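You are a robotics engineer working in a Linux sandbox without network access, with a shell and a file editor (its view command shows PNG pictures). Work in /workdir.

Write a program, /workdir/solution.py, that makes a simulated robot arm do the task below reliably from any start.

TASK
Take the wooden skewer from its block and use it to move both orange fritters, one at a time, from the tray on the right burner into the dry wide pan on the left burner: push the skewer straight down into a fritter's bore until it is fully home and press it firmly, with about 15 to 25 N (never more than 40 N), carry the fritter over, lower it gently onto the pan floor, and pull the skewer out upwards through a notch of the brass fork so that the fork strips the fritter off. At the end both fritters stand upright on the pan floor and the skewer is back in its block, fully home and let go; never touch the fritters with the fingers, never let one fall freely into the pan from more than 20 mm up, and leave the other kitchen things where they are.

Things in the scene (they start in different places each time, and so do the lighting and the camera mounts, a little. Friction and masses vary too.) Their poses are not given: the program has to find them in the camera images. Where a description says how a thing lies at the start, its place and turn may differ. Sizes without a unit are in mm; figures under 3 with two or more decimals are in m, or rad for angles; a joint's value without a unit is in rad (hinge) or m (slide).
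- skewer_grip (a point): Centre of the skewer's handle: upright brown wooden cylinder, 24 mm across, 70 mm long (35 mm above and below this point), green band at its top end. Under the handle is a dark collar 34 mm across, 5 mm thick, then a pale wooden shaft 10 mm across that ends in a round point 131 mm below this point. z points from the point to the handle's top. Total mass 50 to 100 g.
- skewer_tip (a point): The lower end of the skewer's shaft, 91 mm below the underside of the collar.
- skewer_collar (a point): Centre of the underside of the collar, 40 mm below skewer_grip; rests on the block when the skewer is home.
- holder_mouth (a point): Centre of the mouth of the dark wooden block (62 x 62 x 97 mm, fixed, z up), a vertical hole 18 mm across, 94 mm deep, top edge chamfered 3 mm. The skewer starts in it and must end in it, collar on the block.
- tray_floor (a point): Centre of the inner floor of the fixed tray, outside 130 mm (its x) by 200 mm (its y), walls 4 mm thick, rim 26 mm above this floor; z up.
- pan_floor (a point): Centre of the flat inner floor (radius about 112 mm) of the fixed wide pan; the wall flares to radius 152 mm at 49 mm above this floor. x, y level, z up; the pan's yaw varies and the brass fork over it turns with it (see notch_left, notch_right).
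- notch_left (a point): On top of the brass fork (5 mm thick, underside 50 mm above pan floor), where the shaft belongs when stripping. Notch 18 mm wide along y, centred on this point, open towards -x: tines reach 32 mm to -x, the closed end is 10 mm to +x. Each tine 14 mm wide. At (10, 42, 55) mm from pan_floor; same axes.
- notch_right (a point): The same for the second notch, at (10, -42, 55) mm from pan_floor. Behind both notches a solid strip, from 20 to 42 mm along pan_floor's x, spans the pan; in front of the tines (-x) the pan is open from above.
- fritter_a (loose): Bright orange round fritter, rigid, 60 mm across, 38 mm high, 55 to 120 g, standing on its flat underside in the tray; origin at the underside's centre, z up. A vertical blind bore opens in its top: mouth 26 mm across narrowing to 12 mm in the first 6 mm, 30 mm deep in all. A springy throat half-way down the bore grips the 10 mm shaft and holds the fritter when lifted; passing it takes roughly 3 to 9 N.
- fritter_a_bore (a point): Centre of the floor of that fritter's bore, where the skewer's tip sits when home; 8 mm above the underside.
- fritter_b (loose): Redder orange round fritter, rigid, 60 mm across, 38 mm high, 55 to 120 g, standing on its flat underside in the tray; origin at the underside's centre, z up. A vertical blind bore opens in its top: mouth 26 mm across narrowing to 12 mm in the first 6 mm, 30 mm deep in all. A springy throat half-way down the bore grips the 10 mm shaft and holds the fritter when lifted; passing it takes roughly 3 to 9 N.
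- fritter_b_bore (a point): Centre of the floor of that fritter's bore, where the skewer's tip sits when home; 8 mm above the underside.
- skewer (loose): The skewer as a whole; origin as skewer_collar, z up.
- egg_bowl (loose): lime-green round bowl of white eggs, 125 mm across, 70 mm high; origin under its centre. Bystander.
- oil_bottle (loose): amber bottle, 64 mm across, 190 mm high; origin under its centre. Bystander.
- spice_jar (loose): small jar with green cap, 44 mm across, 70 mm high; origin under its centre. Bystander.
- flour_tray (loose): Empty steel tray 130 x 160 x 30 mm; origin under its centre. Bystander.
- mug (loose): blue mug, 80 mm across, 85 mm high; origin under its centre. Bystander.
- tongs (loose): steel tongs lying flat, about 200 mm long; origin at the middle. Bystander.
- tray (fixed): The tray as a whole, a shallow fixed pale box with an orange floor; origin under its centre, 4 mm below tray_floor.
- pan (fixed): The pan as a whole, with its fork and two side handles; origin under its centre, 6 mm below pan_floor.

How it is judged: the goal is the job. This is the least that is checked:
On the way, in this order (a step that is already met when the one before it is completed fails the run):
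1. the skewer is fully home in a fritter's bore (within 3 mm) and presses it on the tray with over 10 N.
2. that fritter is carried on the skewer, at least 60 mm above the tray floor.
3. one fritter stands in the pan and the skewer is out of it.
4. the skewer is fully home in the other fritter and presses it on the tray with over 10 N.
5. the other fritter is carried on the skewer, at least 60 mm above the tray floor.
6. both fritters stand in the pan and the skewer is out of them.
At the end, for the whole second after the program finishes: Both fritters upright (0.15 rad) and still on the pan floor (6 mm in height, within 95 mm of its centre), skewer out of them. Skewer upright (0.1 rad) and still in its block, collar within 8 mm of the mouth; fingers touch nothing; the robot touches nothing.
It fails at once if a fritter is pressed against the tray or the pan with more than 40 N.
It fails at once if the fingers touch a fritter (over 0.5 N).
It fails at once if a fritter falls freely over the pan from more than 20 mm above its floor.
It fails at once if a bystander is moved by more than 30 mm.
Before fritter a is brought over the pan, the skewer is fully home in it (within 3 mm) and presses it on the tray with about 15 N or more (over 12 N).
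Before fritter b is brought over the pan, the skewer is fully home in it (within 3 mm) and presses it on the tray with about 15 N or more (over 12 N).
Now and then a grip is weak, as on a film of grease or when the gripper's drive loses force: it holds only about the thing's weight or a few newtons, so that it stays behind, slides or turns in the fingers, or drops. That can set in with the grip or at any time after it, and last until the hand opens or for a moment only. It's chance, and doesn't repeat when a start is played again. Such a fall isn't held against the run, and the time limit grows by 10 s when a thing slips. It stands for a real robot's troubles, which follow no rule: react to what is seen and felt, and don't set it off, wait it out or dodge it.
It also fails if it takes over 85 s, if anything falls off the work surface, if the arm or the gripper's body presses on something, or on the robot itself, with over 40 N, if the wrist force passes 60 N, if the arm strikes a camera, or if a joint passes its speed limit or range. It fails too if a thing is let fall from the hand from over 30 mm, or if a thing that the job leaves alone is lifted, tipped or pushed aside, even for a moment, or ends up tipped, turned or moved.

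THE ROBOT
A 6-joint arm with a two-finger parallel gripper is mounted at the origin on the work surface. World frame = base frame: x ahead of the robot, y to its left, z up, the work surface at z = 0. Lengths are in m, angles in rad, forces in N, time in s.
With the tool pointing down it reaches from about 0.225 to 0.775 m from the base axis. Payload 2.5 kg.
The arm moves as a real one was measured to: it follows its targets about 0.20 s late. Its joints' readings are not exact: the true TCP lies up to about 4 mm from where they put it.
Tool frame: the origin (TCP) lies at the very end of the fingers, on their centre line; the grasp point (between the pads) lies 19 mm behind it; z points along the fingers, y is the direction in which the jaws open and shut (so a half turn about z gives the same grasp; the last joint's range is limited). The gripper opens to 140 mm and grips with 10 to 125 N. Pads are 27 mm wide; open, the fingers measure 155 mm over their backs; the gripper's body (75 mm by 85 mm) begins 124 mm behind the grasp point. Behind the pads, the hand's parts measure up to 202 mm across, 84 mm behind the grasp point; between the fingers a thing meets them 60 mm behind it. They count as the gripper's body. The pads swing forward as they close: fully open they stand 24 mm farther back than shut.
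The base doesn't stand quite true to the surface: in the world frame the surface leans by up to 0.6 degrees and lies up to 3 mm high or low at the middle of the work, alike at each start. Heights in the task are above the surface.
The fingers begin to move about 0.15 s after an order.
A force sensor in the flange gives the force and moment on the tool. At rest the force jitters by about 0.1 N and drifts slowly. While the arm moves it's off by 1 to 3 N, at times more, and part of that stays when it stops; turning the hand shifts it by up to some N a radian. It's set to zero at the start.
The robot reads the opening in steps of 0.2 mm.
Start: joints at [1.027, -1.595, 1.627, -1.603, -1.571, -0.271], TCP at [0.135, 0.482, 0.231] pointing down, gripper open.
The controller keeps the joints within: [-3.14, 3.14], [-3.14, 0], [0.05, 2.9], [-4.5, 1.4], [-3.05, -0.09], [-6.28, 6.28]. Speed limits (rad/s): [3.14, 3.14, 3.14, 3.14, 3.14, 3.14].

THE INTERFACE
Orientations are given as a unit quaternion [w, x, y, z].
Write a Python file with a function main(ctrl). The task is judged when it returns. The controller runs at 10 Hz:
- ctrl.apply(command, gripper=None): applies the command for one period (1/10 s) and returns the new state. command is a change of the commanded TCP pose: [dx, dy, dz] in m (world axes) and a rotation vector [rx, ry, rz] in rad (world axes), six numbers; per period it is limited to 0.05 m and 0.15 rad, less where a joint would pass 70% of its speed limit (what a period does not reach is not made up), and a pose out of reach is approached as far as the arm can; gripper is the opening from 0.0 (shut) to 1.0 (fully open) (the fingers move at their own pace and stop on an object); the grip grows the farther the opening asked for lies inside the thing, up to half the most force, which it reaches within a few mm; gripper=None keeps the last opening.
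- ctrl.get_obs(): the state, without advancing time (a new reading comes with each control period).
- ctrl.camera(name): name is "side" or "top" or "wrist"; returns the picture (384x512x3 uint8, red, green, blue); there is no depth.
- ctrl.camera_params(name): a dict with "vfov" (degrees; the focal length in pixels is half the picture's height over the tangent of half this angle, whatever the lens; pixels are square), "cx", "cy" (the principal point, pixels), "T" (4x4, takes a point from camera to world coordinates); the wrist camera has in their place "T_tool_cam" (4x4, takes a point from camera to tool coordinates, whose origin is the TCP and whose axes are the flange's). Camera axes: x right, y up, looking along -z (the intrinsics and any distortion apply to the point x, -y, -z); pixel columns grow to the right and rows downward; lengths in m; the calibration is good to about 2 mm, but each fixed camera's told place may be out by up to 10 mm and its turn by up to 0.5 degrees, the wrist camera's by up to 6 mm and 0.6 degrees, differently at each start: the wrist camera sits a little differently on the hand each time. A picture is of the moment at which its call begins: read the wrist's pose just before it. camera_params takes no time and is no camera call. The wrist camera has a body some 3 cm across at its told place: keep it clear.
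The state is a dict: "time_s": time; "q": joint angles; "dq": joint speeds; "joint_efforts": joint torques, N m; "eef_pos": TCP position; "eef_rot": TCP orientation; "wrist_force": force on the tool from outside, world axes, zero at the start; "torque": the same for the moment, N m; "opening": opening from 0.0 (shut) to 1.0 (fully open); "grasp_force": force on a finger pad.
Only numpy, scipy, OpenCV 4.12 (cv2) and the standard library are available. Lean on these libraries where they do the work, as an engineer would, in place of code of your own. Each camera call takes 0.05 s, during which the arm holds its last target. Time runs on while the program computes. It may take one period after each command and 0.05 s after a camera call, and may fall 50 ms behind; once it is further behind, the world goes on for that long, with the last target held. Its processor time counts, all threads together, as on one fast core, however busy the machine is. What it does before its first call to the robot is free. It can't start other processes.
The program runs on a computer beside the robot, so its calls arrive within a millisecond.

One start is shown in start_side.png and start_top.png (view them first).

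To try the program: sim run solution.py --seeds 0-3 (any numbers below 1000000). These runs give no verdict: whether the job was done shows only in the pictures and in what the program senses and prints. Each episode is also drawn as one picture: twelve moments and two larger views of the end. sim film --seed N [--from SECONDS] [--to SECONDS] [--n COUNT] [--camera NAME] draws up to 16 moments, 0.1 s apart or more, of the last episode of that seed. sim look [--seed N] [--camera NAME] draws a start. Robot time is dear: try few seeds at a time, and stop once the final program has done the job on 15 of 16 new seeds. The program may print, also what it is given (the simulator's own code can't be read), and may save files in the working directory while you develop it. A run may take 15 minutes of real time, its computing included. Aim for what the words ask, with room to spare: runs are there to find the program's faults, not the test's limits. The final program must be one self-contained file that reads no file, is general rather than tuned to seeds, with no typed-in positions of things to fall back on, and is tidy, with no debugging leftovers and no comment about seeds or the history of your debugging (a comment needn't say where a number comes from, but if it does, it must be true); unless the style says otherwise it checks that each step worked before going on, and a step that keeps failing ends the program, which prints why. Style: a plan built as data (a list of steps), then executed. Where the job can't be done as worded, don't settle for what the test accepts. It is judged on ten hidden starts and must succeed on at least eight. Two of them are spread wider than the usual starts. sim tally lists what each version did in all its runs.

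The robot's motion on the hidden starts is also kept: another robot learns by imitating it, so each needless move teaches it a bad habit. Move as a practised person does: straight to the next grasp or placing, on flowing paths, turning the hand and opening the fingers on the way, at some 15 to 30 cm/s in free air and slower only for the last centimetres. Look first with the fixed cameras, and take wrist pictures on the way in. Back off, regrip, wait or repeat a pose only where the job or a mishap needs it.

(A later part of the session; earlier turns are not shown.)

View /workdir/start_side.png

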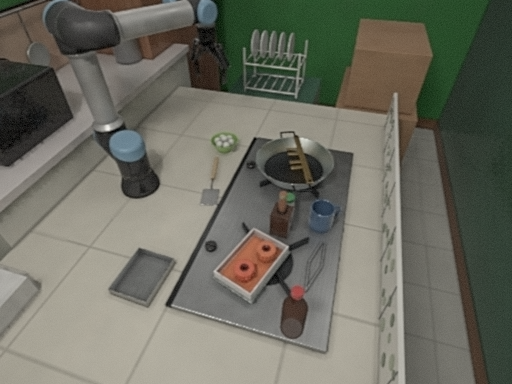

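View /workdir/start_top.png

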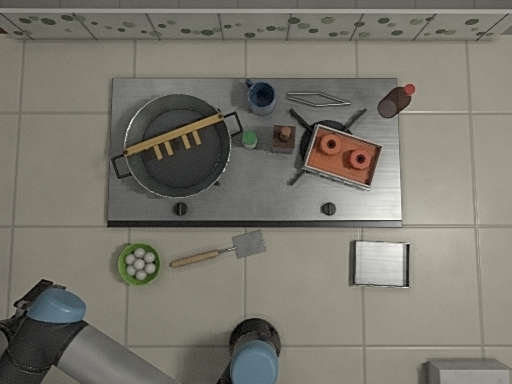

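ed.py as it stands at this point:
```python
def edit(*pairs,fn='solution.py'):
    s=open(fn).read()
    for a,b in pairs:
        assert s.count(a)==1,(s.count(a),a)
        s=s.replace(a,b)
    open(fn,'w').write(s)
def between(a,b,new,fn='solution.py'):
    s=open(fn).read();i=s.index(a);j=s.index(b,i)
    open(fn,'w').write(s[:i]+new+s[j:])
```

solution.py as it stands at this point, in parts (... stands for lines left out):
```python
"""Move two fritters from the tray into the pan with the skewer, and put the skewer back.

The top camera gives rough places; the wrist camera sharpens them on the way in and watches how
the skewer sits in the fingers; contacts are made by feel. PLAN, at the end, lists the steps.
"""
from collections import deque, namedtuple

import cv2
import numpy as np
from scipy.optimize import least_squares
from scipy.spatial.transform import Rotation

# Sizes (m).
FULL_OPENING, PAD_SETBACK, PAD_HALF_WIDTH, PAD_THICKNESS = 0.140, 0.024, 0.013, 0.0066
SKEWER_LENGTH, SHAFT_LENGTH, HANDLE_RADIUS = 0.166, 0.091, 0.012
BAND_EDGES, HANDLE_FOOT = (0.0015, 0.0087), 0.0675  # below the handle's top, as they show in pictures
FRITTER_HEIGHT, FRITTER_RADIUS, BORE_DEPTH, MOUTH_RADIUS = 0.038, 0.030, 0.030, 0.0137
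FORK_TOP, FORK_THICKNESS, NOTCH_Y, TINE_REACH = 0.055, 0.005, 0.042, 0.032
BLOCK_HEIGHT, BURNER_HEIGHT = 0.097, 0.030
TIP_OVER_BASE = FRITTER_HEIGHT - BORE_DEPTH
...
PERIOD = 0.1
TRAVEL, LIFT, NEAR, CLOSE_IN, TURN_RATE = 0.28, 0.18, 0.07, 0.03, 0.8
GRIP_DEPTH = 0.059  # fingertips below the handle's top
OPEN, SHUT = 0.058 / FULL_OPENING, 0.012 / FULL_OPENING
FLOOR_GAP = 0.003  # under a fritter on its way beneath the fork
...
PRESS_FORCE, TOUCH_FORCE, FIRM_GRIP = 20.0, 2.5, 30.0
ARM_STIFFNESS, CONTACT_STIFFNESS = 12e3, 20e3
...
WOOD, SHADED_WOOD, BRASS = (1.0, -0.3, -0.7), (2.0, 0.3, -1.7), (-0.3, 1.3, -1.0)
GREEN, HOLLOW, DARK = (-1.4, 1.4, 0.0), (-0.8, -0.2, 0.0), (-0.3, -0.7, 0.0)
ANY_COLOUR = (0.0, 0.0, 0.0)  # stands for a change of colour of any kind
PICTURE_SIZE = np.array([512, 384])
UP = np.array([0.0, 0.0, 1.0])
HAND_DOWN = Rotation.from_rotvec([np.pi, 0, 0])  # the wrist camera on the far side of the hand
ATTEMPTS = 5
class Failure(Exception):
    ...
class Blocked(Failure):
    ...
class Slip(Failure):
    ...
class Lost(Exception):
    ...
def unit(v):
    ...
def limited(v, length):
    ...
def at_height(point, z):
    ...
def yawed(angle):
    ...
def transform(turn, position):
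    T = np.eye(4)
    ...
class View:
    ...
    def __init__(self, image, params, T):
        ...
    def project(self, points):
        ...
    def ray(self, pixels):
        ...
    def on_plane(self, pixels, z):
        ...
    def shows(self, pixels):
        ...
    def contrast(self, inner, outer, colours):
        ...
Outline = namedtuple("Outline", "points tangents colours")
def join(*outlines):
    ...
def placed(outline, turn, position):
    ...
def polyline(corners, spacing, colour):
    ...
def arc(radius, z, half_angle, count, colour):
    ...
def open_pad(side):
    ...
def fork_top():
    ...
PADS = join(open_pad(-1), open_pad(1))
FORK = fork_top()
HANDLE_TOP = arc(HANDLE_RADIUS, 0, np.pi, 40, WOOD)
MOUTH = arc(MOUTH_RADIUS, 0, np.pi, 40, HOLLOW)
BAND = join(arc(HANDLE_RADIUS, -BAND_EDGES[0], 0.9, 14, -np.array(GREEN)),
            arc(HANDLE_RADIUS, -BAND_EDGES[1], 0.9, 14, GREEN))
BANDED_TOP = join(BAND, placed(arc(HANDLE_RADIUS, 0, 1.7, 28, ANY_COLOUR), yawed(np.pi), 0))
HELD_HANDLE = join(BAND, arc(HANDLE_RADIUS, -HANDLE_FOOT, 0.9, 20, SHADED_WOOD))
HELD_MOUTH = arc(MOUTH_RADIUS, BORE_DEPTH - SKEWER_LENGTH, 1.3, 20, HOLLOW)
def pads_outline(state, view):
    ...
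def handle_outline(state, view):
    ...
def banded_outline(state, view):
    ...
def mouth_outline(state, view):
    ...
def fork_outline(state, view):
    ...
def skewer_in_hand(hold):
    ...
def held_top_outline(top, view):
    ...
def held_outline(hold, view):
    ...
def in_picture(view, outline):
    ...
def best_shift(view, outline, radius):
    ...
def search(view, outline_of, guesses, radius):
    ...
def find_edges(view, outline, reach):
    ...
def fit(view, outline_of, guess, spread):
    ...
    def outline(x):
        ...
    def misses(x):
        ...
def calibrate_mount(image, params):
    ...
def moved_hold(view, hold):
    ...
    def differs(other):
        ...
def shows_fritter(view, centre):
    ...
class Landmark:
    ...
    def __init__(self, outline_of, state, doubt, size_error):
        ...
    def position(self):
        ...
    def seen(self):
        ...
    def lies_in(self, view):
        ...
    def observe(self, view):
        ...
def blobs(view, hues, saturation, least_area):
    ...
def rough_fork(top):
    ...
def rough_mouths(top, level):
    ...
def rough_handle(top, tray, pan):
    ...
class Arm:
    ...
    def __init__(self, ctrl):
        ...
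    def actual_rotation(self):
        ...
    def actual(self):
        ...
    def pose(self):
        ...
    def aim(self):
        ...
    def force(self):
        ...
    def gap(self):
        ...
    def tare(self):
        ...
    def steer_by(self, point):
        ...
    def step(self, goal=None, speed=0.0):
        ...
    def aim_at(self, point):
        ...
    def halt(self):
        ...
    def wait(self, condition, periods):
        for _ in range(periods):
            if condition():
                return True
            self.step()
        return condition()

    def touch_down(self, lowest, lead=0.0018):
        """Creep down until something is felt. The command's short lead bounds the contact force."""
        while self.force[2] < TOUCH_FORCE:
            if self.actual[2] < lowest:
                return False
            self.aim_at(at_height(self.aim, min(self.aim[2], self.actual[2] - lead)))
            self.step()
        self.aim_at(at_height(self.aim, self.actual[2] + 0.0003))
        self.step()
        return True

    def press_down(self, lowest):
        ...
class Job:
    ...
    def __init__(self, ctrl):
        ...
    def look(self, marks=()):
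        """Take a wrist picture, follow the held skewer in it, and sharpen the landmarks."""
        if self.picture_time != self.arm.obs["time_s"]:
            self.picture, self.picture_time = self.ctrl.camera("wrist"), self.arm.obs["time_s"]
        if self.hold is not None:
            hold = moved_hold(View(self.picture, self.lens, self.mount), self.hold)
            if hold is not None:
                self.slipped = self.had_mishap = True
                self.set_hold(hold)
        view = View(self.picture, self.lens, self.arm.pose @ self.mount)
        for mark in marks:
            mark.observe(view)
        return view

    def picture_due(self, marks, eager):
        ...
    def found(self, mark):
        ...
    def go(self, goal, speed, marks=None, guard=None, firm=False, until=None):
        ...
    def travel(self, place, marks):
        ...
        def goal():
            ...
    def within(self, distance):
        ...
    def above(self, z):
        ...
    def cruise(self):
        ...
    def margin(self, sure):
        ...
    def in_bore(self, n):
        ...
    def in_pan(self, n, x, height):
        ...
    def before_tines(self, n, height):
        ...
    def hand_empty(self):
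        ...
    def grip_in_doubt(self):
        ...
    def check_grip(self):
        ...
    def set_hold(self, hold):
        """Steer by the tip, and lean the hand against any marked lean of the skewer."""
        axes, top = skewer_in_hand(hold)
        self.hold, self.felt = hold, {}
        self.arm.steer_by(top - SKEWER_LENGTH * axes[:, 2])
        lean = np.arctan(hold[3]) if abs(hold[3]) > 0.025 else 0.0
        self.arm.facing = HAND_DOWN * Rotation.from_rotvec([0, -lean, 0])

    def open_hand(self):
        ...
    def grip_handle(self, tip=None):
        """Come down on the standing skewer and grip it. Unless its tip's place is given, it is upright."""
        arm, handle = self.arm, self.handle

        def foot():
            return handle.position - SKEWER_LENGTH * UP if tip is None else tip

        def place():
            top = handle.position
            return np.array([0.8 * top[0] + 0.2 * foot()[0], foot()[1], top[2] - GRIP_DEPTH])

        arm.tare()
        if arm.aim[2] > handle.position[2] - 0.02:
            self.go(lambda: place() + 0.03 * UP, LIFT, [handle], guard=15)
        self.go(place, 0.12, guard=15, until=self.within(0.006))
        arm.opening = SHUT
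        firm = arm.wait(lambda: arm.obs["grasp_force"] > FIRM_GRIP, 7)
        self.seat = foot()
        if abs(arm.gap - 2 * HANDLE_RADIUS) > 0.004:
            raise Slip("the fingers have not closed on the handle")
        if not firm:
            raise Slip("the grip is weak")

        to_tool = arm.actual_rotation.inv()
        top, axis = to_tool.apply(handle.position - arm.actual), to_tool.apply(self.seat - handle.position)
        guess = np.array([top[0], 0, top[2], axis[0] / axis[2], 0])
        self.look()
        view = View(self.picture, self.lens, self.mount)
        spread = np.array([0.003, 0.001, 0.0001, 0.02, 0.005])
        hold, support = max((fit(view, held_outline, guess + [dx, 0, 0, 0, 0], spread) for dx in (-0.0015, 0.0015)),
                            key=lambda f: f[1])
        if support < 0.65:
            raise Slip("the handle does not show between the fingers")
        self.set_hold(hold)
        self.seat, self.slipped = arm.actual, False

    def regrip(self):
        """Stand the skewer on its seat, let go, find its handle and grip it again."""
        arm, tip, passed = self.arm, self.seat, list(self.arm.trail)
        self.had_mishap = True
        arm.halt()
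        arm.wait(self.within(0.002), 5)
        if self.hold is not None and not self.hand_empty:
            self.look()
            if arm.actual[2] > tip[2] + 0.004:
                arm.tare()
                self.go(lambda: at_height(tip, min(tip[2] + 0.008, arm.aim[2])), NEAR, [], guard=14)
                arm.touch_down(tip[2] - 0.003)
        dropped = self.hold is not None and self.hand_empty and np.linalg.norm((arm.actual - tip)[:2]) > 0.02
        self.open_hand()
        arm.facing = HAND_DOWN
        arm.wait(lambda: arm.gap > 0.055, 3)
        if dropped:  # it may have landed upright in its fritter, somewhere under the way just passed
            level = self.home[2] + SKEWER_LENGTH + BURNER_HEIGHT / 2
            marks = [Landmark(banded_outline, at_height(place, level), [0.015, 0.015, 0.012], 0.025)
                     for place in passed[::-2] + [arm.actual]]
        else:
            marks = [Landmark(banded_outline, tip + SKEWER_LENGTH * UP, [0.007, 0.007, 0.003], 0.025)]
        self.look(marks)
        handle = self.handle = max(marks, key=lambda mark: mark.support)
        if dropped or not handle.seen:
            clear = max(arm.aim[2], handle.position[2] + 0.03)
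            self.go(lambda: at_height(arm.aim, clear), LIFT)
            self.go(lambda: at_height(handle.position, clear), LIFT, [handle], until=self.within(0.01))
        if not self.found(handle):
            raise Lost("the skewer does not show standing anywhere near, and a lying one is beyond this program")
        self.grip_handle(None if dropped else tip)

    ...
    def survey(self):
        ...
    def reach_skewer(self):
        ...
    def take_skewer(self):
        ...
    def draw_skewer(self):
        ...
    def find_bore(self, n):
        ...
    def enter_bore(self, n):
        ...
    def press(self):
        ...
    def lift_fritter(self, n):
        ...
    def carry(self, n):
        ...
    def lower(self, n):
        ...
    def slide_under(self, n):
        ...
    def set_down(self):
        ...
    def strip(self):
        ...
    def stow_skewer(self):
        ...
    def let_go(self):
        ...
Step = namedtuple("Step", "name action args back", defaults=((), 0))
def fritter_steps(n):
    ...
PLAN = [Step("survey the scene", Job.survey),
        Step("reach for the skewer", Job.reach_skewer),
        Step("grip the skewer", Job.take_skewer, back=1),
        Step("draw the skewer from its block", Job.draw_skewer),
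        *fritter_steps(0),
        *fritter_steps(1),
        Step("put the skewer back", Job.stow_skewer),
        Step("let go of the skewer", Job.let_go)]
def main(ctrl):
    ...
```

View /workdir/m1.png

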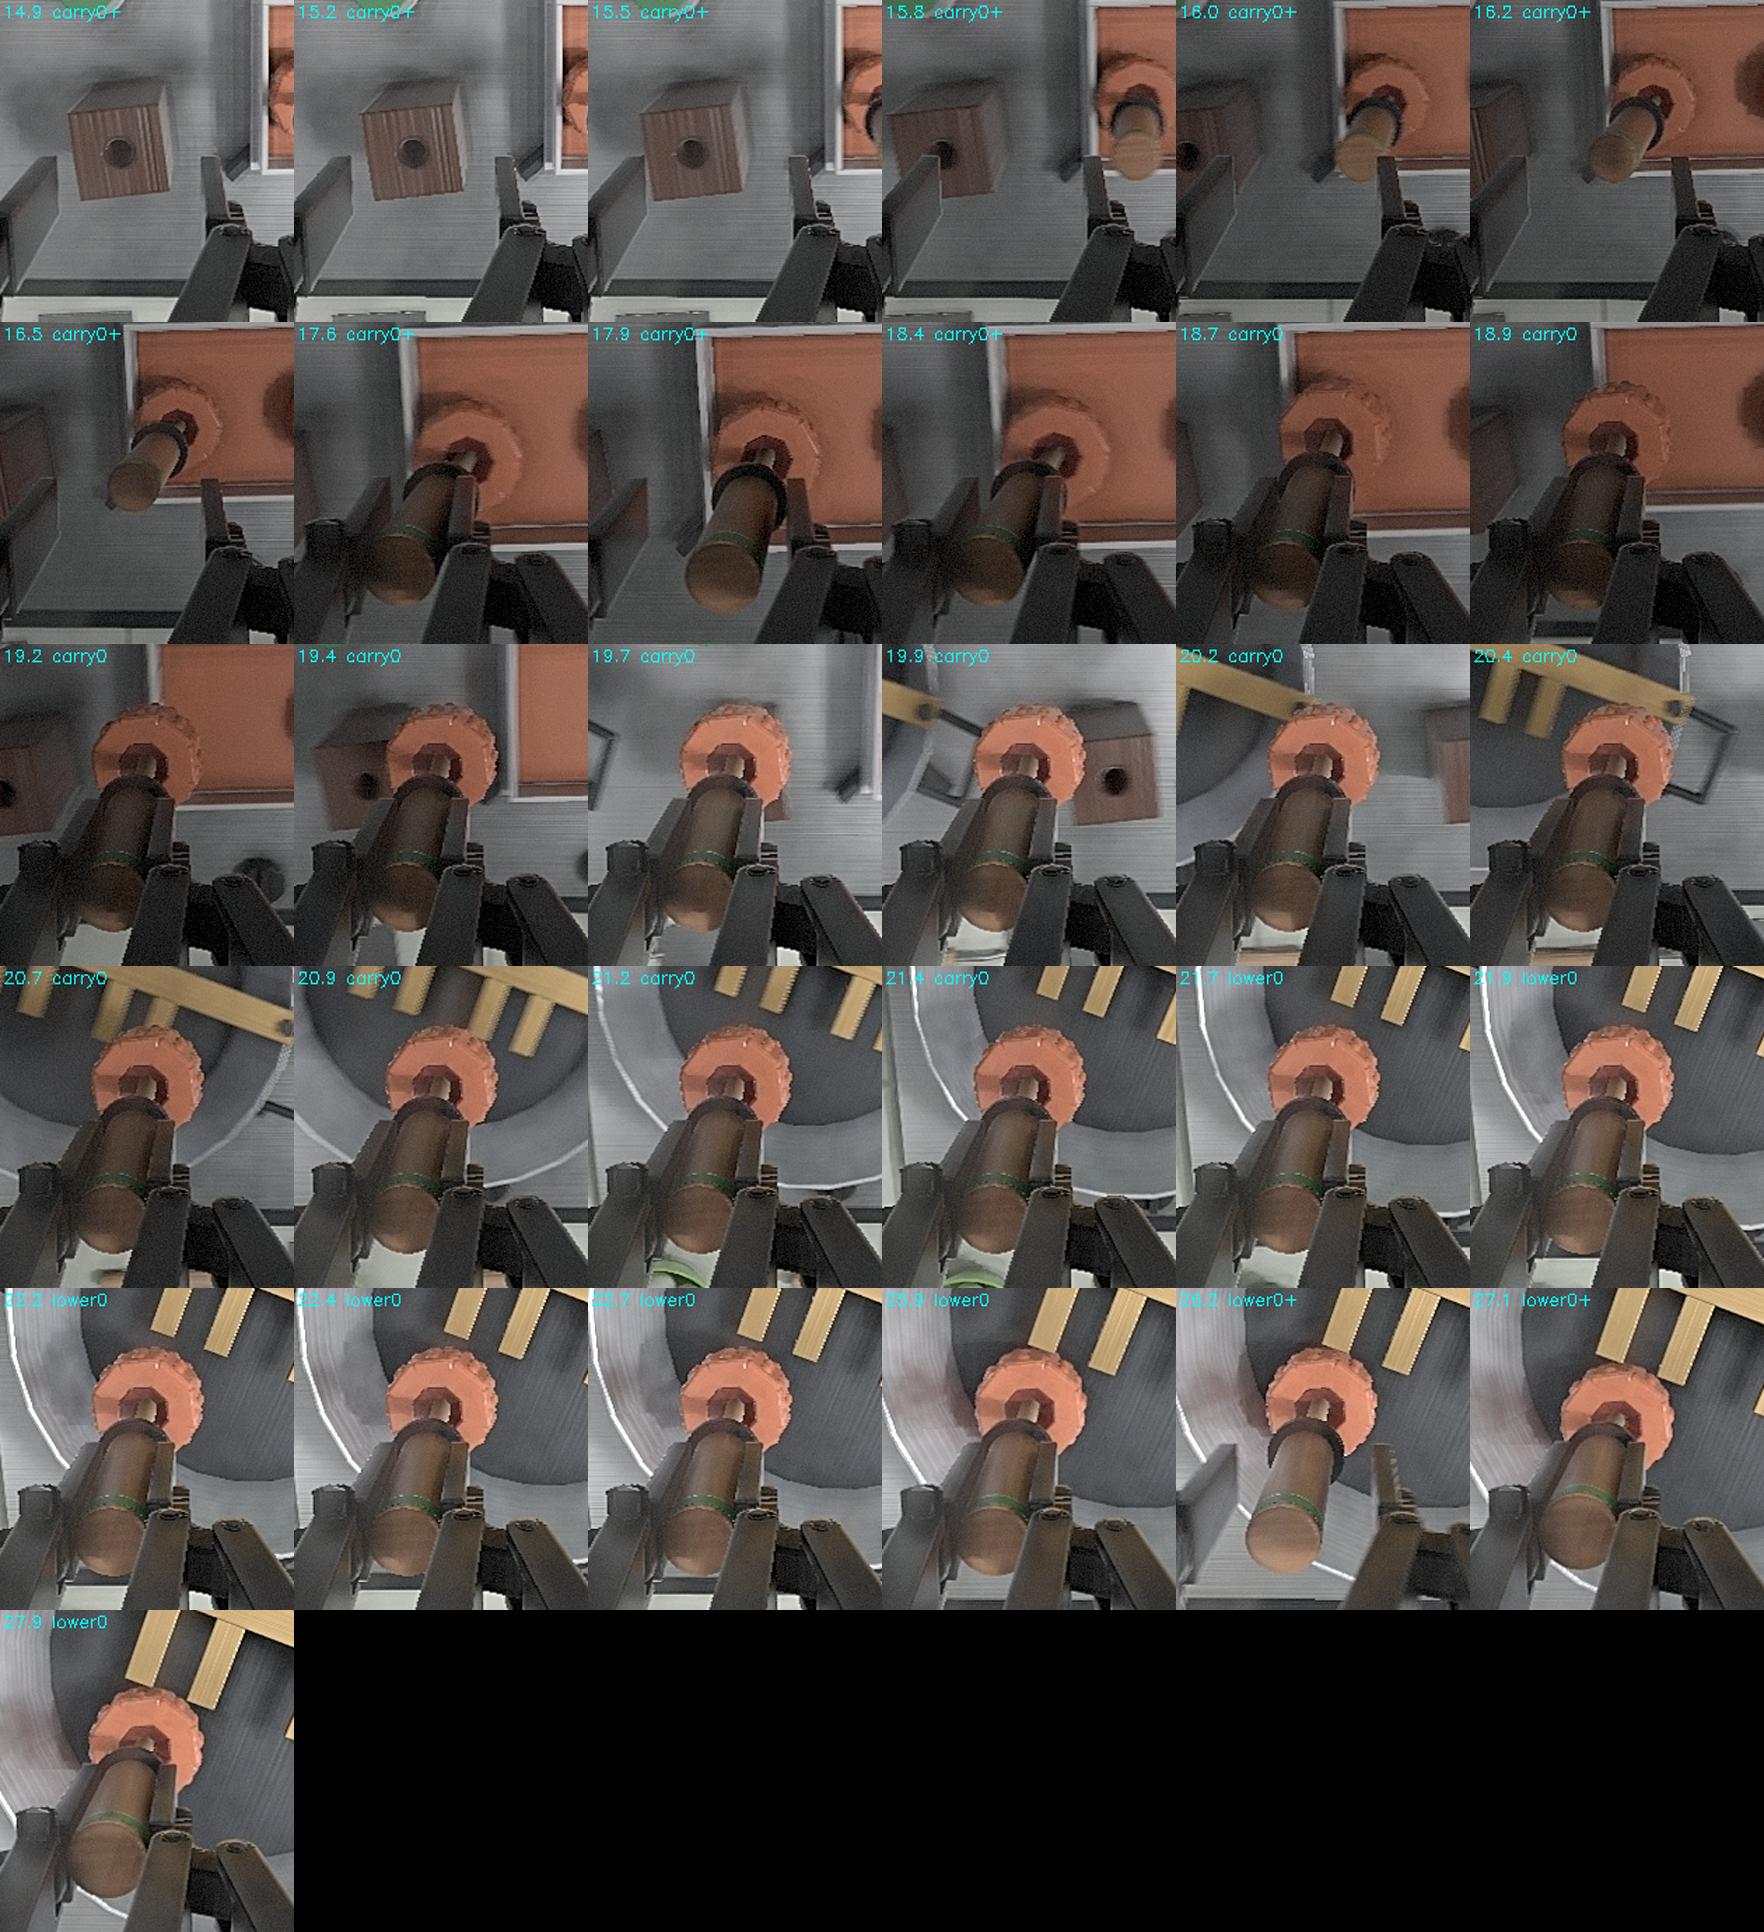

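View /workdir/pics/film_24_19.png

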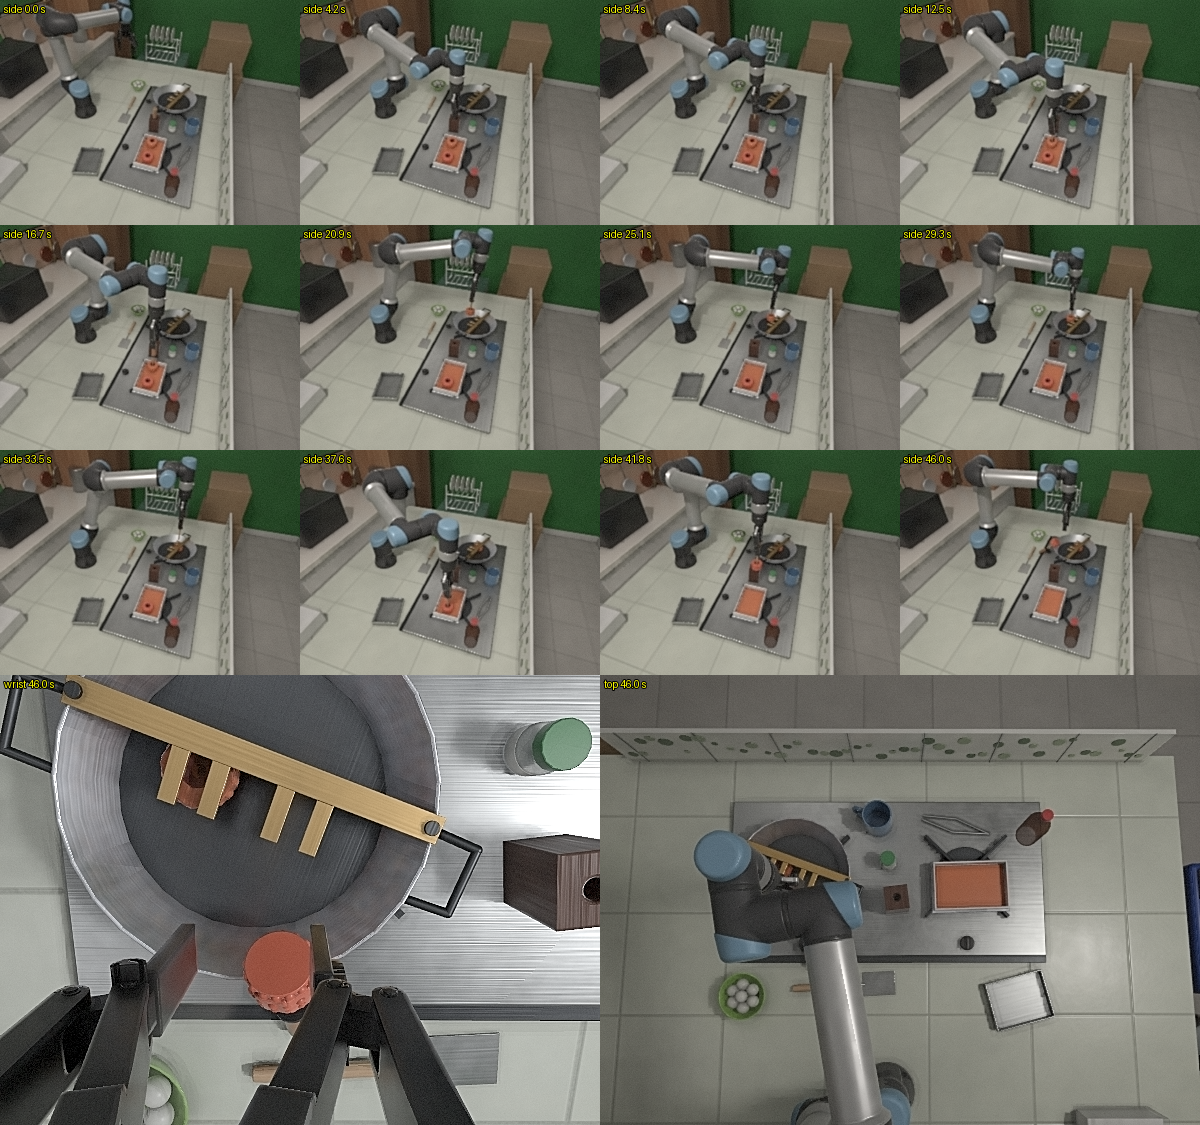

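```bash
cd /workdir; python3 - <<'E'
from ed import *
edit(('''                self.go(lambda: at_height(tip, min(tip[2] + 0.008, arm.aim[2])), NEAR, [], guard=14)
                arm.touch_down(tip[2] - 0.003)
''','''                self.go(lambda: at_height(tip, min(tip[2] + 0.012, arm.aim[2])), NEAR, [], guard=14)
                with suppress(Blocked):
                    self.go(lambda: tip + 0.002 * UP, CLOSE_IN, guard=8, until=self.within(0.002))
'''),
('from collections import deque, namedtuple\n','from collections import deque, namedtuple\nfrom contextlib import suppress\n'),
('''            raise Slip("the grip is weak")

        to_tool = arm.actual_rotation.inv()
        top, axis = to_tool.apply(handle.position - arm.actual), to_tool.apply(self.seat - handle.position)
        guess = np.array([top[0], 0, top[2], axis[0] / axis[2], 0])
''','''            raise Slip("the grip is weak")

        to_tool = arm.actual_rotation.inv()
        top, axis = to_tool.apply(handle.position - arm.actual), to_tool.apply(self.seat - handle.position)
        guess = np.array([top[0], 0, top[2], axis[0] / axis[2], 0])
        arm.give_way()
'''),
('''        self.set_hold(hold)
        self.seat, self.slipped''','''        self.set_hold(hold)
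        self.seat, self.slipped'''),
('''        axes, top = skewer_in_hand(hold)
''','''        hold[4] = np.clip(hold[4], -0.012, 0.012)  # the pads keep it from leaning towards either of them
        axes, top = skewer_in_hand(hold)
'''),
('''    def touch_down(''','''    def give_way(self):
        """Follow a marked force along the jaws, as when they straighten a leaning thing, until it has eased."""
        for _ in range(10):
            if abs(self.force[1]) < 8:
                return
            self.aim_at(self.actual + [0, np.sign(self.force[1]) * 0.006, 0])
            self.step()

    def touch_down('''))
E
python3 -m pyflakes solution.py; awk 'length>120' solution.py; sed -n '1,60p;345,900p' solution.py
```

```text
"""Move two fritters from the tray into the pan with the skewer, and put the skewer back.

The top camera gives rough places; the wrist camera sharpens them on the way in and watches how
the skewer sits in the fingers; contacts are made by feel. PLAN, at the end, lists the steps.
"""
from collections import deque, namedtuple
from contextlib import suppress

import cv2
import numpy as np
from scipy.optimize import least_squares
from scipy.spatial.transform import Rotation

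# Sizes (m).
FULL_OPENING, PAD_SETBACK, PAD_HALF_WIDTH, PAD_THICKNESS = 0.140, 0.024, 0.013, 0.0066
SKEWER_LENGTH, SHAFT_LENGTH, HANDLE_RADIUS = 0.166, 0.091, 0.012
BAND_EDGES, HANDLE_FOOT = (0.0015, 0.0087), 0.0675  # below the handle's top, as they show in pictures
FRITTER_HEIGHT, FRITTER_RADIUS, BORE_DEPTH, MOUTH_RADIUS = 0.038, 0.030, 0.030, 0.0137
FORK_TOP, FORK_THICKNESS, NOTCH_Y, TINE_REACH = 0.055, 0.005, 0.042, 0.032
BLOCK_HEIGHT, BURNER_HEIGHT = 0.097, 0.030
TIP_OVER_BASE = FRITTER_HEIGHT - BORE_DEPTH

# Motion (m, m/s, rad/s, s).
PERIOD = 0.1
TRAVEL, LIFT, NEAR, CLOSE_IN, TURN_RATE = 0.28, 0.18, 0.07, 0.03, 0.8
GRIP_DEPTH = 0.059  # fingertips below the handle's top
OPEN, SHUT = 0.058 / FULL_OPENING, 0.012 / FULL_OPENING
FLOOR_GAP = 0.003  # under a fritter on its way beneath the fork

# Forces (N) and stiffnesses (N/m).
PRESS_FORCE, TOUCH_FORCE, FIRM_GRIP = 20.0, 2.5, 30.0
ARM_STIFFNESS, CONTACT_STIFFNESS = 12e3, 20e3

# Mixes of red, green and blue in which a thing is brighter than what surrounds it.
WOOD, SHADED_WOOD, BRASS = (1.0, -0.3, -0.7), (2.0, 0.3, -1.7), (-0.3, 1.3, -1.0)
GREEN, HOLLOW, DARK = (-1.4, 1.4, 0.0), (-0.8, -0.2, 0.0), (-0.3, -0.7, 0.0)
ANY_COLOUR = (0.0, 0.0, 0.0)  # stands for a change of colour of any kind

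PICTURE_SIZE = np.array([512, 384])
UP = np.array([0.0, 0.0, 1.0])
HAND_DOWN = Rotation.from_rotvec([np.pi, 0, 0])  # the wrist camera on the far side of the hand
ATTEMPTS = 5


class Failure(Exception):
    """A step did not work; it may be tried again."""


class Blocked(Failure):
    """A move met an unexpected force."""


class Slip(Failure):
    """The skewer must be gripped anew."""


class Lost(Exception):
    """The job cannot go on."""


            return
        distance, along = np.linalg.norm(self.position - view.eye), unit(self.position - view.eye)
        cov = self.cov + np.eye(3) * 0.0007 ** 2
        depth_variance = along @ cov @ along
        radius = np.clip(4 + 2 * np.sqrt(np.trace(cov) - depth_variance) * view.focal / distance, 6, 32)
        depths = np.sqrt(depth_variance) * (np.arange(-2, 3) if depth_variance > 0.01 ** 2 else np.zeros(1))
        guesses = [np.r_[self.position + depth * along, self.state[3:]] for depth in depths]
        guess, _ = search(view, self.outline_of, guesses, int(radius))
        state, support = fit(view, self.outline_of, guess, np.array([0.01, 0.01, 0.02, 0.05])[:len(guess)])
        along = unit(state[:3] - view.eye)
        noise = np.eye(3) * 0.0005 ** 2 + np.outer(along, along) * (self.size_error * distance) ** 2
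        surprise, weight = state[:3] - self.position, np.linalg.inv(cov + noise)
        if support > 0.62 and surprise @ weight @ surprise < 30:
            self.state = np.r_[self.position + cov @ weight @ surprise, state[3:]]
            self.cov = cov - cov @ weight @ cov
            self.support = support


def blobs(view, hues, saturation, least_area):
    """The pixels of each patch within a range of hues (degrees), the largest first."""
    hue, sat, value = cv2.split(cv2.cvtColor(view.image, cv2.COLOR_RGB2HSV))
    mask = np.uint8(((hue - hues[0]) % 360 < hues[1] - hues[0]) & (sat > saturation) & (value > 20))
    contours, _ = cv2.findContours(mask, cv2.RETR_EXTERNAL, cv2.CHAIN_APPROX_NONE)
    contours = sorted((c for c in contours if cv2.contourArea(c) >= least_area), key=cv2.contourArea, reverse=True)
    return [cv2.findNonZero(cv2.drawContours(np.zeros_like(mask), [c], 0, 1, -1))[:, 0] for c in contours]


def rough_fork(top):
    """The fork in the top camera's picture; its apparent size gives its height."""
    guesses = []
    for blob in blobs(top, (25, 62), 0.22, 200)[:5]:
        points = top.on_plane(blob, FORK_TOP)
        length = np.linalg.eigh(np.cov(points[:, :2].T))[1][:, 1]
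        guesses += [np.r_[points.mean(0), np.arctan2(-s * length[0], s * length[1])] for s in (-1, 1)]
    if guesses:
        fork, _ = search(top, fork_outline, guesses, 14)
        for _ in range(2):
            fork, support = fit(top, fork_outline, fork, np.array([0.03, 0.03, 0.06, 0.05]))
        if support > 0.7:
            return fork
    raise Failure("the top camera does not show the fork")


def rough_mouths(top, level):
    """The two bores' mouths: dark spots ringed by bright orange."""
    red, green, _ = cv2.split(cv2.GaussianBlur(top.image, (0, 0), 0.7))
    ring = cv2.circle(np.zeros((15, 15), np.uint8), (7, 7), 7, 1)
    pit = cv2.erode(red, ring) - cv2.GaussianBlur(red, (0, 0), 1.2)
    score = cv2.GaussianBlur(np.maximum(pit, 0) * (cv2.erode(red - green, ring) > 15), (0, 0), 1.5)
    mouths = []
    for _ in range(2):
        _, peak, _, pixel = cv2.minMaxLoc(score)
        if peak < 6:
            raise Failure("the top camera does not show both fritters' bores")
        mouths.append(top.on_plane(pixel, level))
        cv2.circle(score, pixel, 14, 0, -1)
    return mouths


def rough_handle(top, tray, pan):
    """The handle's top: over the brown patch of the block's size that lies most nearly between tray and pan."""
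    level = tray[2] - BURNER_HEIGHT + BLOCK_HEIGHT
    blocks = []
    for blob in blobs(top, (-25, 33), 0.18, 200):
        centre, sides, _ = cv2.minAreaRect(np.float32(top.on_plane(blob, level)[:, :2]))
        if 0.04 < min(sides) and max(sides) < 0.11 and np.linalg.norm(centre - pan[:2]) > 0.15:
            blocks.append(top.on_plane(blob.mean(0), level))
    if not blocks:
        raise Failure("the top camera does not show the skewer's block")
    block = min(blocks, key=lambda b: np.linalg.norm(b - (tray + pan) / 2))
    return block + (SKEWER_LENGTH - SHAFT_LENGTH) * UP


# ------------------------------------------------------------------------------------------ motion

class Arm:
    """Steers a point of the tool. The command is a running mean of aims, which rounds all corners."""

    def __init__(self, ctrl):
        self.ctrl, self.obs = ctrl, ctrl.get_obs()
        self.tcp, self.rotation = np.array(self.obs["eef_pos"]), self.actual_rotation
        self.point = np.zeros(3)
        self.aims, self.turns = deque([self.tcp] * 3, 3), deque([self.rotation] * 3, 3)
        self.facing, self.opening = HAND_DOWN, OPEN
        self.tared = np.zeros(3)
        self.trail = deque(maxlen=8)  # where the steered point has just been

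    @property
    def actual_rotation(self):
        return Rotation.from_quat(self.obs["eef_rot"], scalar_first=True)

    @property
    def actual(self):
        return self.obs["eef_pos"] + self.actual_rotation.apply(self.point)

    @property
    def pose(self):
        return transform(self.actual_rotation.as_matrix(), self.obs["eef_pos"])

    @property
    def aim(self):
        return self.aims[-1]

    @property
    def force(self):
        """The force on the tool since the last tare."""
        return self.obs["wrist_force"] - self.tared

    @property
    def gap(self):
        return self.obs["opening"] * FULL_OPENING

    def tare(self):
        self.tared = np.array(self.obs["wrist_force"])

    def steer_by(self, point):
        """Choose the steered point, in the tool frame, without moving the hand."""
        shift = self.rotation.apply(point - self.point)
        self.aims, self.point = deque([aim + shift for aim in self.aims], 3), point

    def step(self, goal=None, speed=0.0):
        """One period on the way to a goal; returns whether the aim has reached it."""
        way = np.zeros(3) if goal is None else goal - self.aim
        self.aims.append(self.aim + limited(way, speed * PERIOD))
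        to_turn = (self.facing * self.turns[-1].inv()).as_rotvec()
        self.turns.append(Rotation.from_rotvec(limited(to_turn, TURN_RATE * PERIOD)) * self.turns[-1])
        rotation = Rotation.concatenate(list(self.turns)).mean()
        tcp = np.mean(self.aims, 0) - rotation.apply(self.point)
        self.obs = self.ctrl.apply(np.r_[tcp - self.tcp, (rotation * self.rotation.inv()).as_rotvec()], self.opening)
        self.tcp, self.rotation = tcp, rotation
        self.trail.append(self.actual)
        return np.linalg.norm(way) <= speed * PERIOD

    def aim_at(self, point):
        """Make a point the next command, without rounding."""
        self.aims.extend([point] * 3)

    def halt(self):
        """Come to rest about where the arm's lag carries it anyway."""
        self.aim_at(0.3 * self.actual + 0.7 * np.mean(self.aims, 0))

    def wait(self, condition, periods):
        for _ in range(periods):
            if condition():
                return True
            self.step()
        return condition()

    def give_way(self):
        """Follow a marked force along the jaws, as when they straighten a leaning thing, until it has eased."""
        for _ in range(10):
            if abs(self.force[1]) < 8:
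                return
            self.aim_at(self.actual + [0, np.sign(self.force[1]) * 0.006, 0])
            self.step()

    def touch_down(self, lowest, lead=0.0018):
        """Creep down until something is felt. The command's short lead bounds the contact force."""
        while self.force[2] < TOUCH_FORCE:
            if self.actual[2] < lowest:
                return False
            self.aim_at(at_height(self.aim, min(self.aim[2], self.actual[2] - lead)))
            self.step()
        self.aim_at(at_height(self.aim, self.actual[2] + 0.0003))
        self.step()
        return True

    def press_down(self, lowest):
        """Go down to a steady PRESS_FORCE, never commanding further than that force takes."""
        steady, trim = 0, 0.0
        for _ in range(60):
            lack = PRESS_FORCE - self.force[2]
            steady = steady + 1 if abs(lack) < 3.5 else 0
            if steady == 3 or self.actual[2] < lowest:
                break
            if lack < 8:
                trim += 0.1 * lack / ARM_STIFFNESS
            lead = PRESS_FORCE / ARM_STIFFNESS + lack / CONTACT_STIFFNESS + trim
            self.aim_at(at_height(self.aim, self.actual[2] - lead))
            self.step()
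        return steady == 3


# ----------------------------------------------------------------------------------------- the job

class Job:
    """What is known of the scene, and the steps of the plan. While the skewer is held, its tip is steered."""

    def __init__(self, ctrl):
        self.ctrl, self.arm = ctrl, Arm(ctrl)
        self.lens, self.mount = ctrl.camera_params("wrist"), None
        self.picture, self.picture_time = None, -1.0
        self.handle, self.mouths, self.fork = None, [], None
        self.hold = None  # how the skewer sits in the fingers
        self.slipped = False  # it has moved in this grip
        self.had_mishap = False  # heights are then less sure, and are felt for from further up
        self.home = None  # the tip's place in the block
        self.seat = None  # the tip's place where the skewer can be stood for a new grip
        self.felt = {}  # the tip's height in a fritter on the "tray" and the "pan", as felt with this hold

    # Looking

    def look(self, marks=()):
        """Take a wrist picture, follow the held skewer in it, and sharpen the landmarks."""
        if self.picture_time != self.arm.obs["time_s"]:
            self.picture, self.picture_time = self.ctrl.camera("wrist"), self.arm.obs["time_s"]
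        if self.hold is not None:
            hold = moved_hold(View(self.picture, self.lens, self.mount), self.hold)
            if hold is not None:
                self.slipped = self.had_mishap = True
                self.set_hold(hold)
        view = View(self.picture, self.lens, self.arm.pose @ self.mount)
        for mark in marks:
            mark.observe(view)
        return view

    def picture_due(self, marks, eager):
        """Pictures come often with a landmark in sight or a grip on trial, else just to watch the grip."""
        age, holding = self.arm.obs["time_s"] - self.picture_time, self.hold is not None
        camera = View(None, self.lens, self.arm.pose @ self.mount)
        if eager or (holding and self.grip_in_doubt) or any(mark.lies_in(camera) for mark in marks):
            return age > 2 * PERIOD
        return holding and age > 3 * PERIOD

    def found(self, mark):
        """Whether a landmark has been seen, if need be after coming to rest for one more look."""
        if not mark.seen:
            self.arm.wait(self.within(0.002), 8)
            self.look([mark])
        if not mark.seen:
            mark.cov *= 2
        return mark.seen

    # Moving

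    def go(self, goal, speed, marks=None, guard=None, firm=False, until=None):
        """Head for goal(), which may shift on the way, and return as soon as the aim is there.

        marks: landmarks to look at on the way; None takes no pictures.
        guard: a force at which to stop and fail.
        firm: stop and ask for a new grip if this one gives way.
        until: a condition to wait for at the goal.
        """
        arm = self.arm
        for _ in range(120):
            arrived = arm.step(goal(), speed)
            if self.hold is not None and self.hand_empty:
                raise Slip("the skewer has left the fingers")
            if guard and np.linalg.norm(arm.force) > guard:
                arm.aim_at(arm.actual + 0.005 * unit(arm.force))
                arm.wait(self.within(0.001), 5)
                raise Blocked("something is in the way")
            if marks is not None and self.picture_due(marks, firm):
                self.look(marks)
            if firm and self.grip_in_doubt:
                raise Slip("the grip has given way")
            if arrived and (until is None or until()):
                return
        raise Lost("the arm does not get to its goal")

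    def travel(self, place, marks):
        """Go to above place() at cruising height, rising first whenever the tip is too low."""
        def goal():
            return at_height(place() if self.arm.aim[2] > self.cruise - 0.012 else self.arm.aim, self.cruise)

        self.go(goal, TRAVEL, marks, until=lambda: np.linalg.norm((self.arm.aim - place())[:2]) < 0.005)
        self.arm.tare()

    def within(self, distance):
        return lambda: np.linalg.norm(self.arm.actual - self.arm.aim) < distance

    def above(self, z):
        return lambda: self.arm.actual[2] > z

    @property
    def cruise(self):
        """The tip's height in travel: a carried fritter clears the block, the tallest thing on the way."""
        return self.home[2] + SHAFT_LENGTH + TIP_OVER_BASE + 0.028

    def margin(self, sure):
        """How far short of an expected contact the feeling for it begins."""
        return 0.002 if sure else 0.008 if self.had_mishap else 0.003

    def in_bore(self, n):
        """The tip's place when it is home in fritter n on the tray."""
        mouth = self.mouths[n].position
        return at_height(mouth, self.felt.get("tray", mouth[2] - BORE_DEPTH))

    def in_pan(self, n, x, height):
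        """The tip's place with fritter n at x from its notch and a height above the pan floor."""
        floor = self.felt.get("pan", self.fork.position[2] - FORK_TOP + TIP_OVER_BASE)
        offset = yawed(self.fork.state[3]) @ [x, (NOTCH_Y, -NOTCH_Y)[n], 0]
        return at_height(self.fork.position + offset, floor + height)

    def before_tines(self, n, height):
        return self.in_pan(n, -(TINE_REACH + FRITTER_RADIUS + 0.009), height)

    # Gripping

    @property
    def hand_empty(self):
        return self.arm.gap < 1.4 * HANDLE_RADIUS

    @property
    def grip_in_doubt(self):
        return self.slipped or self.arm.obs["grasp_force"] < FIRM_GRIP

    def check_grip(self):
        self.look()
        if self.grip_in_doubt:
            raise Slip("the grip has given way")

    def set_hold(self, hold):
        """Steer by the tip, and lean the hand against any marked lean of the skewer."""
        hold[4] = np.clip(hold[4], -0.012, 0.012)  # the pads keep it from leaning towards either of them
        axes, top = skewer_in_hand(hold)
        self.hold, self.felt = hold, {}
        self.arm.steer_by(top - SKEWER_LENGTH * axes[:, 2])
        lean = np.arctan(hold[3]) if abs(hold[3]) > 0.025 else 0.0
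        self.arm.facing = HAND_DOWN * Rotation.from_rotvec([0, -lean, 0])

    def open_hand(self):
        self.hold, self.arm.opening = None, OPEN
        self.arm.steer_by(np.zeros(3))
        if not self.arm.wait(lambda: self.arm.gap > 0.04, 10):
            raise Lost("the fingers do not open")

    def grip_handle(self, tip=None):
        """Come down on the standing skewer and grip it. Unless its tip's place is given, it is upright."""
        arm, handle = self.arm, self.handle

        def foot():
            return handle.position - SKEWER_LENGTH * UP if tip is None else tip

        def place():
            top = handle.position
            return np.array([0.8 * top[0] + 0.2 * foot()[0], foot()[1], top[2] - GRIP_DEPTH])

        arm.tare()
        if arm.aim[2] > handle.position[2] - 0.02:
            self.go(lambda: place() + 0.03 * UP, LIFT, [handle], guard=15)
        self.go(place, 0.12, guard=15, until=self.within(0.006))
        arm.opening = SHUT
        firm = arm.wait(lambda: arm.obs["grasp_force"] > FIRM_GRIP, 7)
        self.seat = foot()
        if abs(arm.gap - 2 * HANDLE_RADIUS) > 0.004:
            raise Slip("the fingers have not closed on the handle")
        if not firm:
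            raise Slip("the grip is weak")

        to_tool = arm.actual_rotation.inv()
        top, axis = to_tool.apply(handle.position - arm.actual), to_tool.apply(self.seat - handle.position)
        guess = np.array([top[0], 0, top[2], axis[0] / axis[2], 0])
        arm.give_way()
        self.look()
        view = View(self.picture, self.lens, self.mount)
        spread = np.array([0.003, 0.001, 0.0001, 0.02, 0.005])
        hold, support = max((fit(view, held_outline, guess + [dx, 0, 0, 0, 0], spread) for dx in (-0.0015, 0.0015)),
                            key=lambda f: f[1])
        if support < 0.65:
            raise Slip("the handle does not show between the fingers")
        self.set_hold(hold)
        self.seat, self.slipped = arm.actual, False

    def regrip(self):
        """Stand the skewer on its seat, let go, find its handle and grip it again."""
        arm, tip, passed = self.arm, self.seat, list(self.arm.trail)
        self.had_mishap = True
        arm.halt()
        arm.wait(self.within(0.002), 5)
        if self.hold is not None and not self.hand_empty:
            self.look()
            if arm.actual[2] > tip[2] + 0.004:
                arm.tare()
                self.go(lambda: at_height(tip, min(tip[2] + 0.012, arm.aim[2])), NEAR, [], guard=14)
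                with suppress(Blocked):
                    self.go(lambda: tip + 0.002 * UP, CLOSE_IN, guard=8, until=self.within(0.002))
        dropped = self.hold is not None and self.hand_empty and np.linalg.norm((arm.actual - tip)[:2]) > 0.02
        self.open_hand()
        arm.facing = HAND_DOWN
        arm.wait(lambda: arm.gap > 0.055, 3)
        if dropped:  # it may have landed upright in its fritter, somewhere under the way just passed
            level = self.home[2] + SKEWER_LENGTH + BURNER_HEIGHT / 2
            marks = [Landmark(banded_outline, at_height(place, level), [0.015, 0.015, 0.012], 0.025)
                     for place in passed[::-2] + [arm.actual]]
        else:
            marks = [Landmark(banded_outline, tip + SKEWER_LENGTH * UP, [0.007, 0.007, 0.003], 0.025)]
        self.look(marks)
        handle = self.handle = max(marks, key=lambda mark: mark.support)
        if dropped or not handle.seen:
            clear = max(arm.aim[2], handle.position[2] + 0.03)
            self.go(lambda: at_height(arm.aim, clear), LIFT)
            self.go(lambda: at_height(handle.position, clear), LIFT, [handle], until=self.within(0.01))
        if not self.found(handle):
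            raise Lost("the skewer does not show standing anywhere near, and a lying one is beyond this program")
        self.grip_handle(None if dropped else tip)

    # Steps

    def survey(self):
        """Find the things roughly with the top camera, and calibrate the wrist camera."""
        params = self.ctrl.camera_params("top")
        top = View(self.ctrl.camera("top"), params, params["T"])
        self.mount = calibrate_mount(self.ctrl.camera("wrist"), self.lens)
        fork = rough_fork(top)
        pan = fork[:3] - FORK_TOP * UP
        mouths = rough_mouths(top, pan[2] + FRITTER_HEIGHT)  # tray and pan stand on like burners
        handle = rough_handle(top, np.mean(mouths, 0) - FRITTER_HEIGHT * UP, pan)
        mouths.sort(key=lambda mouth: np.linalg.norm(mouth - fork[:3]))
        self.handle = Landmark(handle_outline, handle, [0.012, 0.012, 0.011], 0.025)
        self.mouths = [Landmark(mouth_outline, mouth, [0.007, 0.007, 0.005], 0.035) for mouth in mouths]
        self.fork = Landmark(fork_outline, fork, [0.009, 0.009, 0.008], 0.008)

    def reach_skewer(self):
        """Go over the handle. The top camera's error found there holds for the other things too."""
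        rough = self.handle.position
        self.go(lambda: self.handle.position + 0.05 * UP, TRAVEL, [self.handle])
        if not self.found(self.handle):
            raise Failure("the wrist camera does not show the handle")
        for mark in self.mouths + [self.fork]:
            mark.state[:3] += self.handle.position - rough

    def take_skewer(self):
        if self.hold is None:
            self.grip_handle()
        self.home = self.seat

    def draw_skewer(self):
        top = at_height(self.home, self.cruise)
        self.go(lambda: top, LIFT, [], guard=20, firm=True, until=self.above(self.home[2] + SHAFT_LENGTH))

    def find_bore(self, n):
        """Bring the tip to just above fritter n's bore."""
        mouth = self.mouths[n]
        self.travel(lambda: mouth.position, [mouth])
        if not self.found(mouth):
            raise Failure("the wrist camera does not show the bore")
        self.go(lambda: self.in_bore(n) + (BORE_DEPTH + 0.01) * UP, 0.12, [mouth])

    def enter_bore(self, n):
        """Push the skewer straight down the bore, to just short of its floor."""
        arm, seat = self.arm, self.in_bore(n)
        self.go(lambda: seat + BORE_DEPTH * UP, CLOSE_IN, [], guard=10)
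        arm.tare()
        self.seat = seat
        try:
            self.go(lambda: seat + self.margin("tray" in self.felt) * UP, CLOSE_IN, guard=13,
                    until=self.within(0.005))
        except Blocked:
            if arm.actual[2] > seat[2] + 0.4 * BORE_DEPTH:
                self.mouths[n].cov += np.diag([0.005, 0.005, 0.001]) ** 2
                raise

    def press(self):
        """Press the skewer home."""
        arm = self.arm
        pressed = arm.press_down(self.seat[2] - 0.018)
        self.check_grip()
        if not pressed or arm.actual[2] > self.seat[2] + 0.01:
            raise Failure("the skewer did not go home in the bore")
        self.seat = arm.actual + PRESS_FORCE / CONTACT_STIFFNESS * UP
        self.felt["tray"] = self.seat[2]

    def lift_fritter(self, n):
        top = at_height(self.seat, self.cruise)
        self.go(lambda: top, LIFT, [], firm=True, until=self.above(self.cruise - 0.05))
        self.check_grip()
        view = View(self.picture, self.lens, self.mount)
        if best_shift(view, placed(HELD_MOUTH, *skewer_in_hand(self.hold)), 4)[1] < 0.55:
            self.mouths[n].cov += np.diag([0.008, 0.008, 0.001]) ** 2
            raise Failure("the fritter has not come up with the skewer")

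    def carry(self, n):
        """Carry the fritter over, and down into the open part of the pan."""
        self.travel(lambda: self.before_tines(n, 0), [self.fork])
        if not self.found(self.fork):
            raise Failure("the wrist camera does not show the fork")
        self.go(lambda: self.before_tines(n, 0.035 if self.had_mishap else 0.025), 0.14, [self.fork], guard=10)

    def lower(self, n):
        """Lower the fritter to the pan floor in front of the tines, feeling for the floor if it is unknown."""
        arm = self.arm
        if np.linalg.norm((arm.aim - self.before_tines(n, 0))[:2]) > 0.01:
            self.carry(n)
        if arm.aim[2] > self.before_tines(n, 0.01)[2]:
            height, speed = (0.006, CLOSE_IN) if self.had_mishap else (0.0, NEAR)
            try:
                self.go(lambda: self.before_tines(n, FLOOR_GAP if "pan" in self.felt else height), speed, [],
                        guard=8, until=self.within(0.01))
            except Blocked:
                self.felt.pop("pan", None)  # the floor came early
            arm.tare()
        self.seat = self.before_tines(n, 0)
        if "pan" not in self.felt:
            touched = arm.touch_down(self.seat[2] - 0.012)
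            if touched:
                self.seat = arm.actual
            self.check_grip()
            if not touched:
                raise Failure("the pan floor is not where it should be")
            self.felt["pan"] = self.seat[2]

    def slide_under(self, n):
        """Skim the fritter along the floor under the fork, so that the shaft goes into its notch."""
        arm = self.arm
        self.felt.setdefault("pan", self.seat[2])
        start, end = at_height(arm.aim, self.felt["pan"] + FLOOR_GAP), self.in_pan(n, 0, FLOOR_GAP)
        try:
            self.go(lambda: start, NEAR)
            self.go(lambda: end, NEAR, [], guard=14, firm=True, until=self.within(0.008))
        except Slip:
            self.seat = at_height(arm.actual, self.seat[2])
            raise
        except Blocked:
            self.go(lambda: self.before_tines(n, FLOOR_GAP), NEAR)
            self.go(lambda: self.before_tines(n, 0.02), NEAR, [self.fork], until=self.within(0.002))
            self.felt.pop("pan", None)
            raise
        self.seat = end - FLOOR_GAP * UP

    def set_down(self):
        arm = self.arm
        touched = arm.touch_down(self.seat[2] - 0.006)
        self.check_grip()
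        if not touched:
            raise Failure("the fritter does not meet the pan floor")
        self.seat = arm.actual

    def strip(self):
        """Pull the skewer up through the notch; the fork holds the fritter back."""
        arm, seat = self.arm, self.seat
        top, clear = at_height(seat, self.cruise), self.above(self.fork.position[2])
        self.go(lambda: seat + 0.032 * UP, NEAR, [], guard=25, firm=True)
        try:
            self.go(lambda: top, LIFT, [], firm=True, until=clear)
        except Slip:
            if arm.actual[2] < seat[2] + 0.035 or self.hand_empty:
                raise
            self.go(lambda: top, LIFT, [], until=clear)
        if not shows_fritter(self.look(), seat + BORE_DEPTH * UP):
            raise Lost("the fritter does not show under the fork")

    def stow_skewer(self):
        """Put the skewer back in its block until the collar rests on it."""
        arm, mouth = self.arm, self.home + SHAFT_LENGTH * UP
        if arm.aim[2] > mouth[2] or np.linalg.norm((arm.aim - mouth)[:2]) > 0.01:
            self.travel(lambda: mouth, [])
            self.go(lambda: mouth + 0.012 * UP, NEAR, [], until=self.within(0.02))
            arm.tare()
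            try:
                self.go(lambda: mouth - 0.012 * UP, 0.05, guard=10)
            except Blocked:
                self.go(lambda: mouth + 0.02 * UP, NEAR, [])
                raise
            self.seat = self.home
            self.go(lambda: self.home + 0.02 * UP, 0.12, [], guard=14)
```

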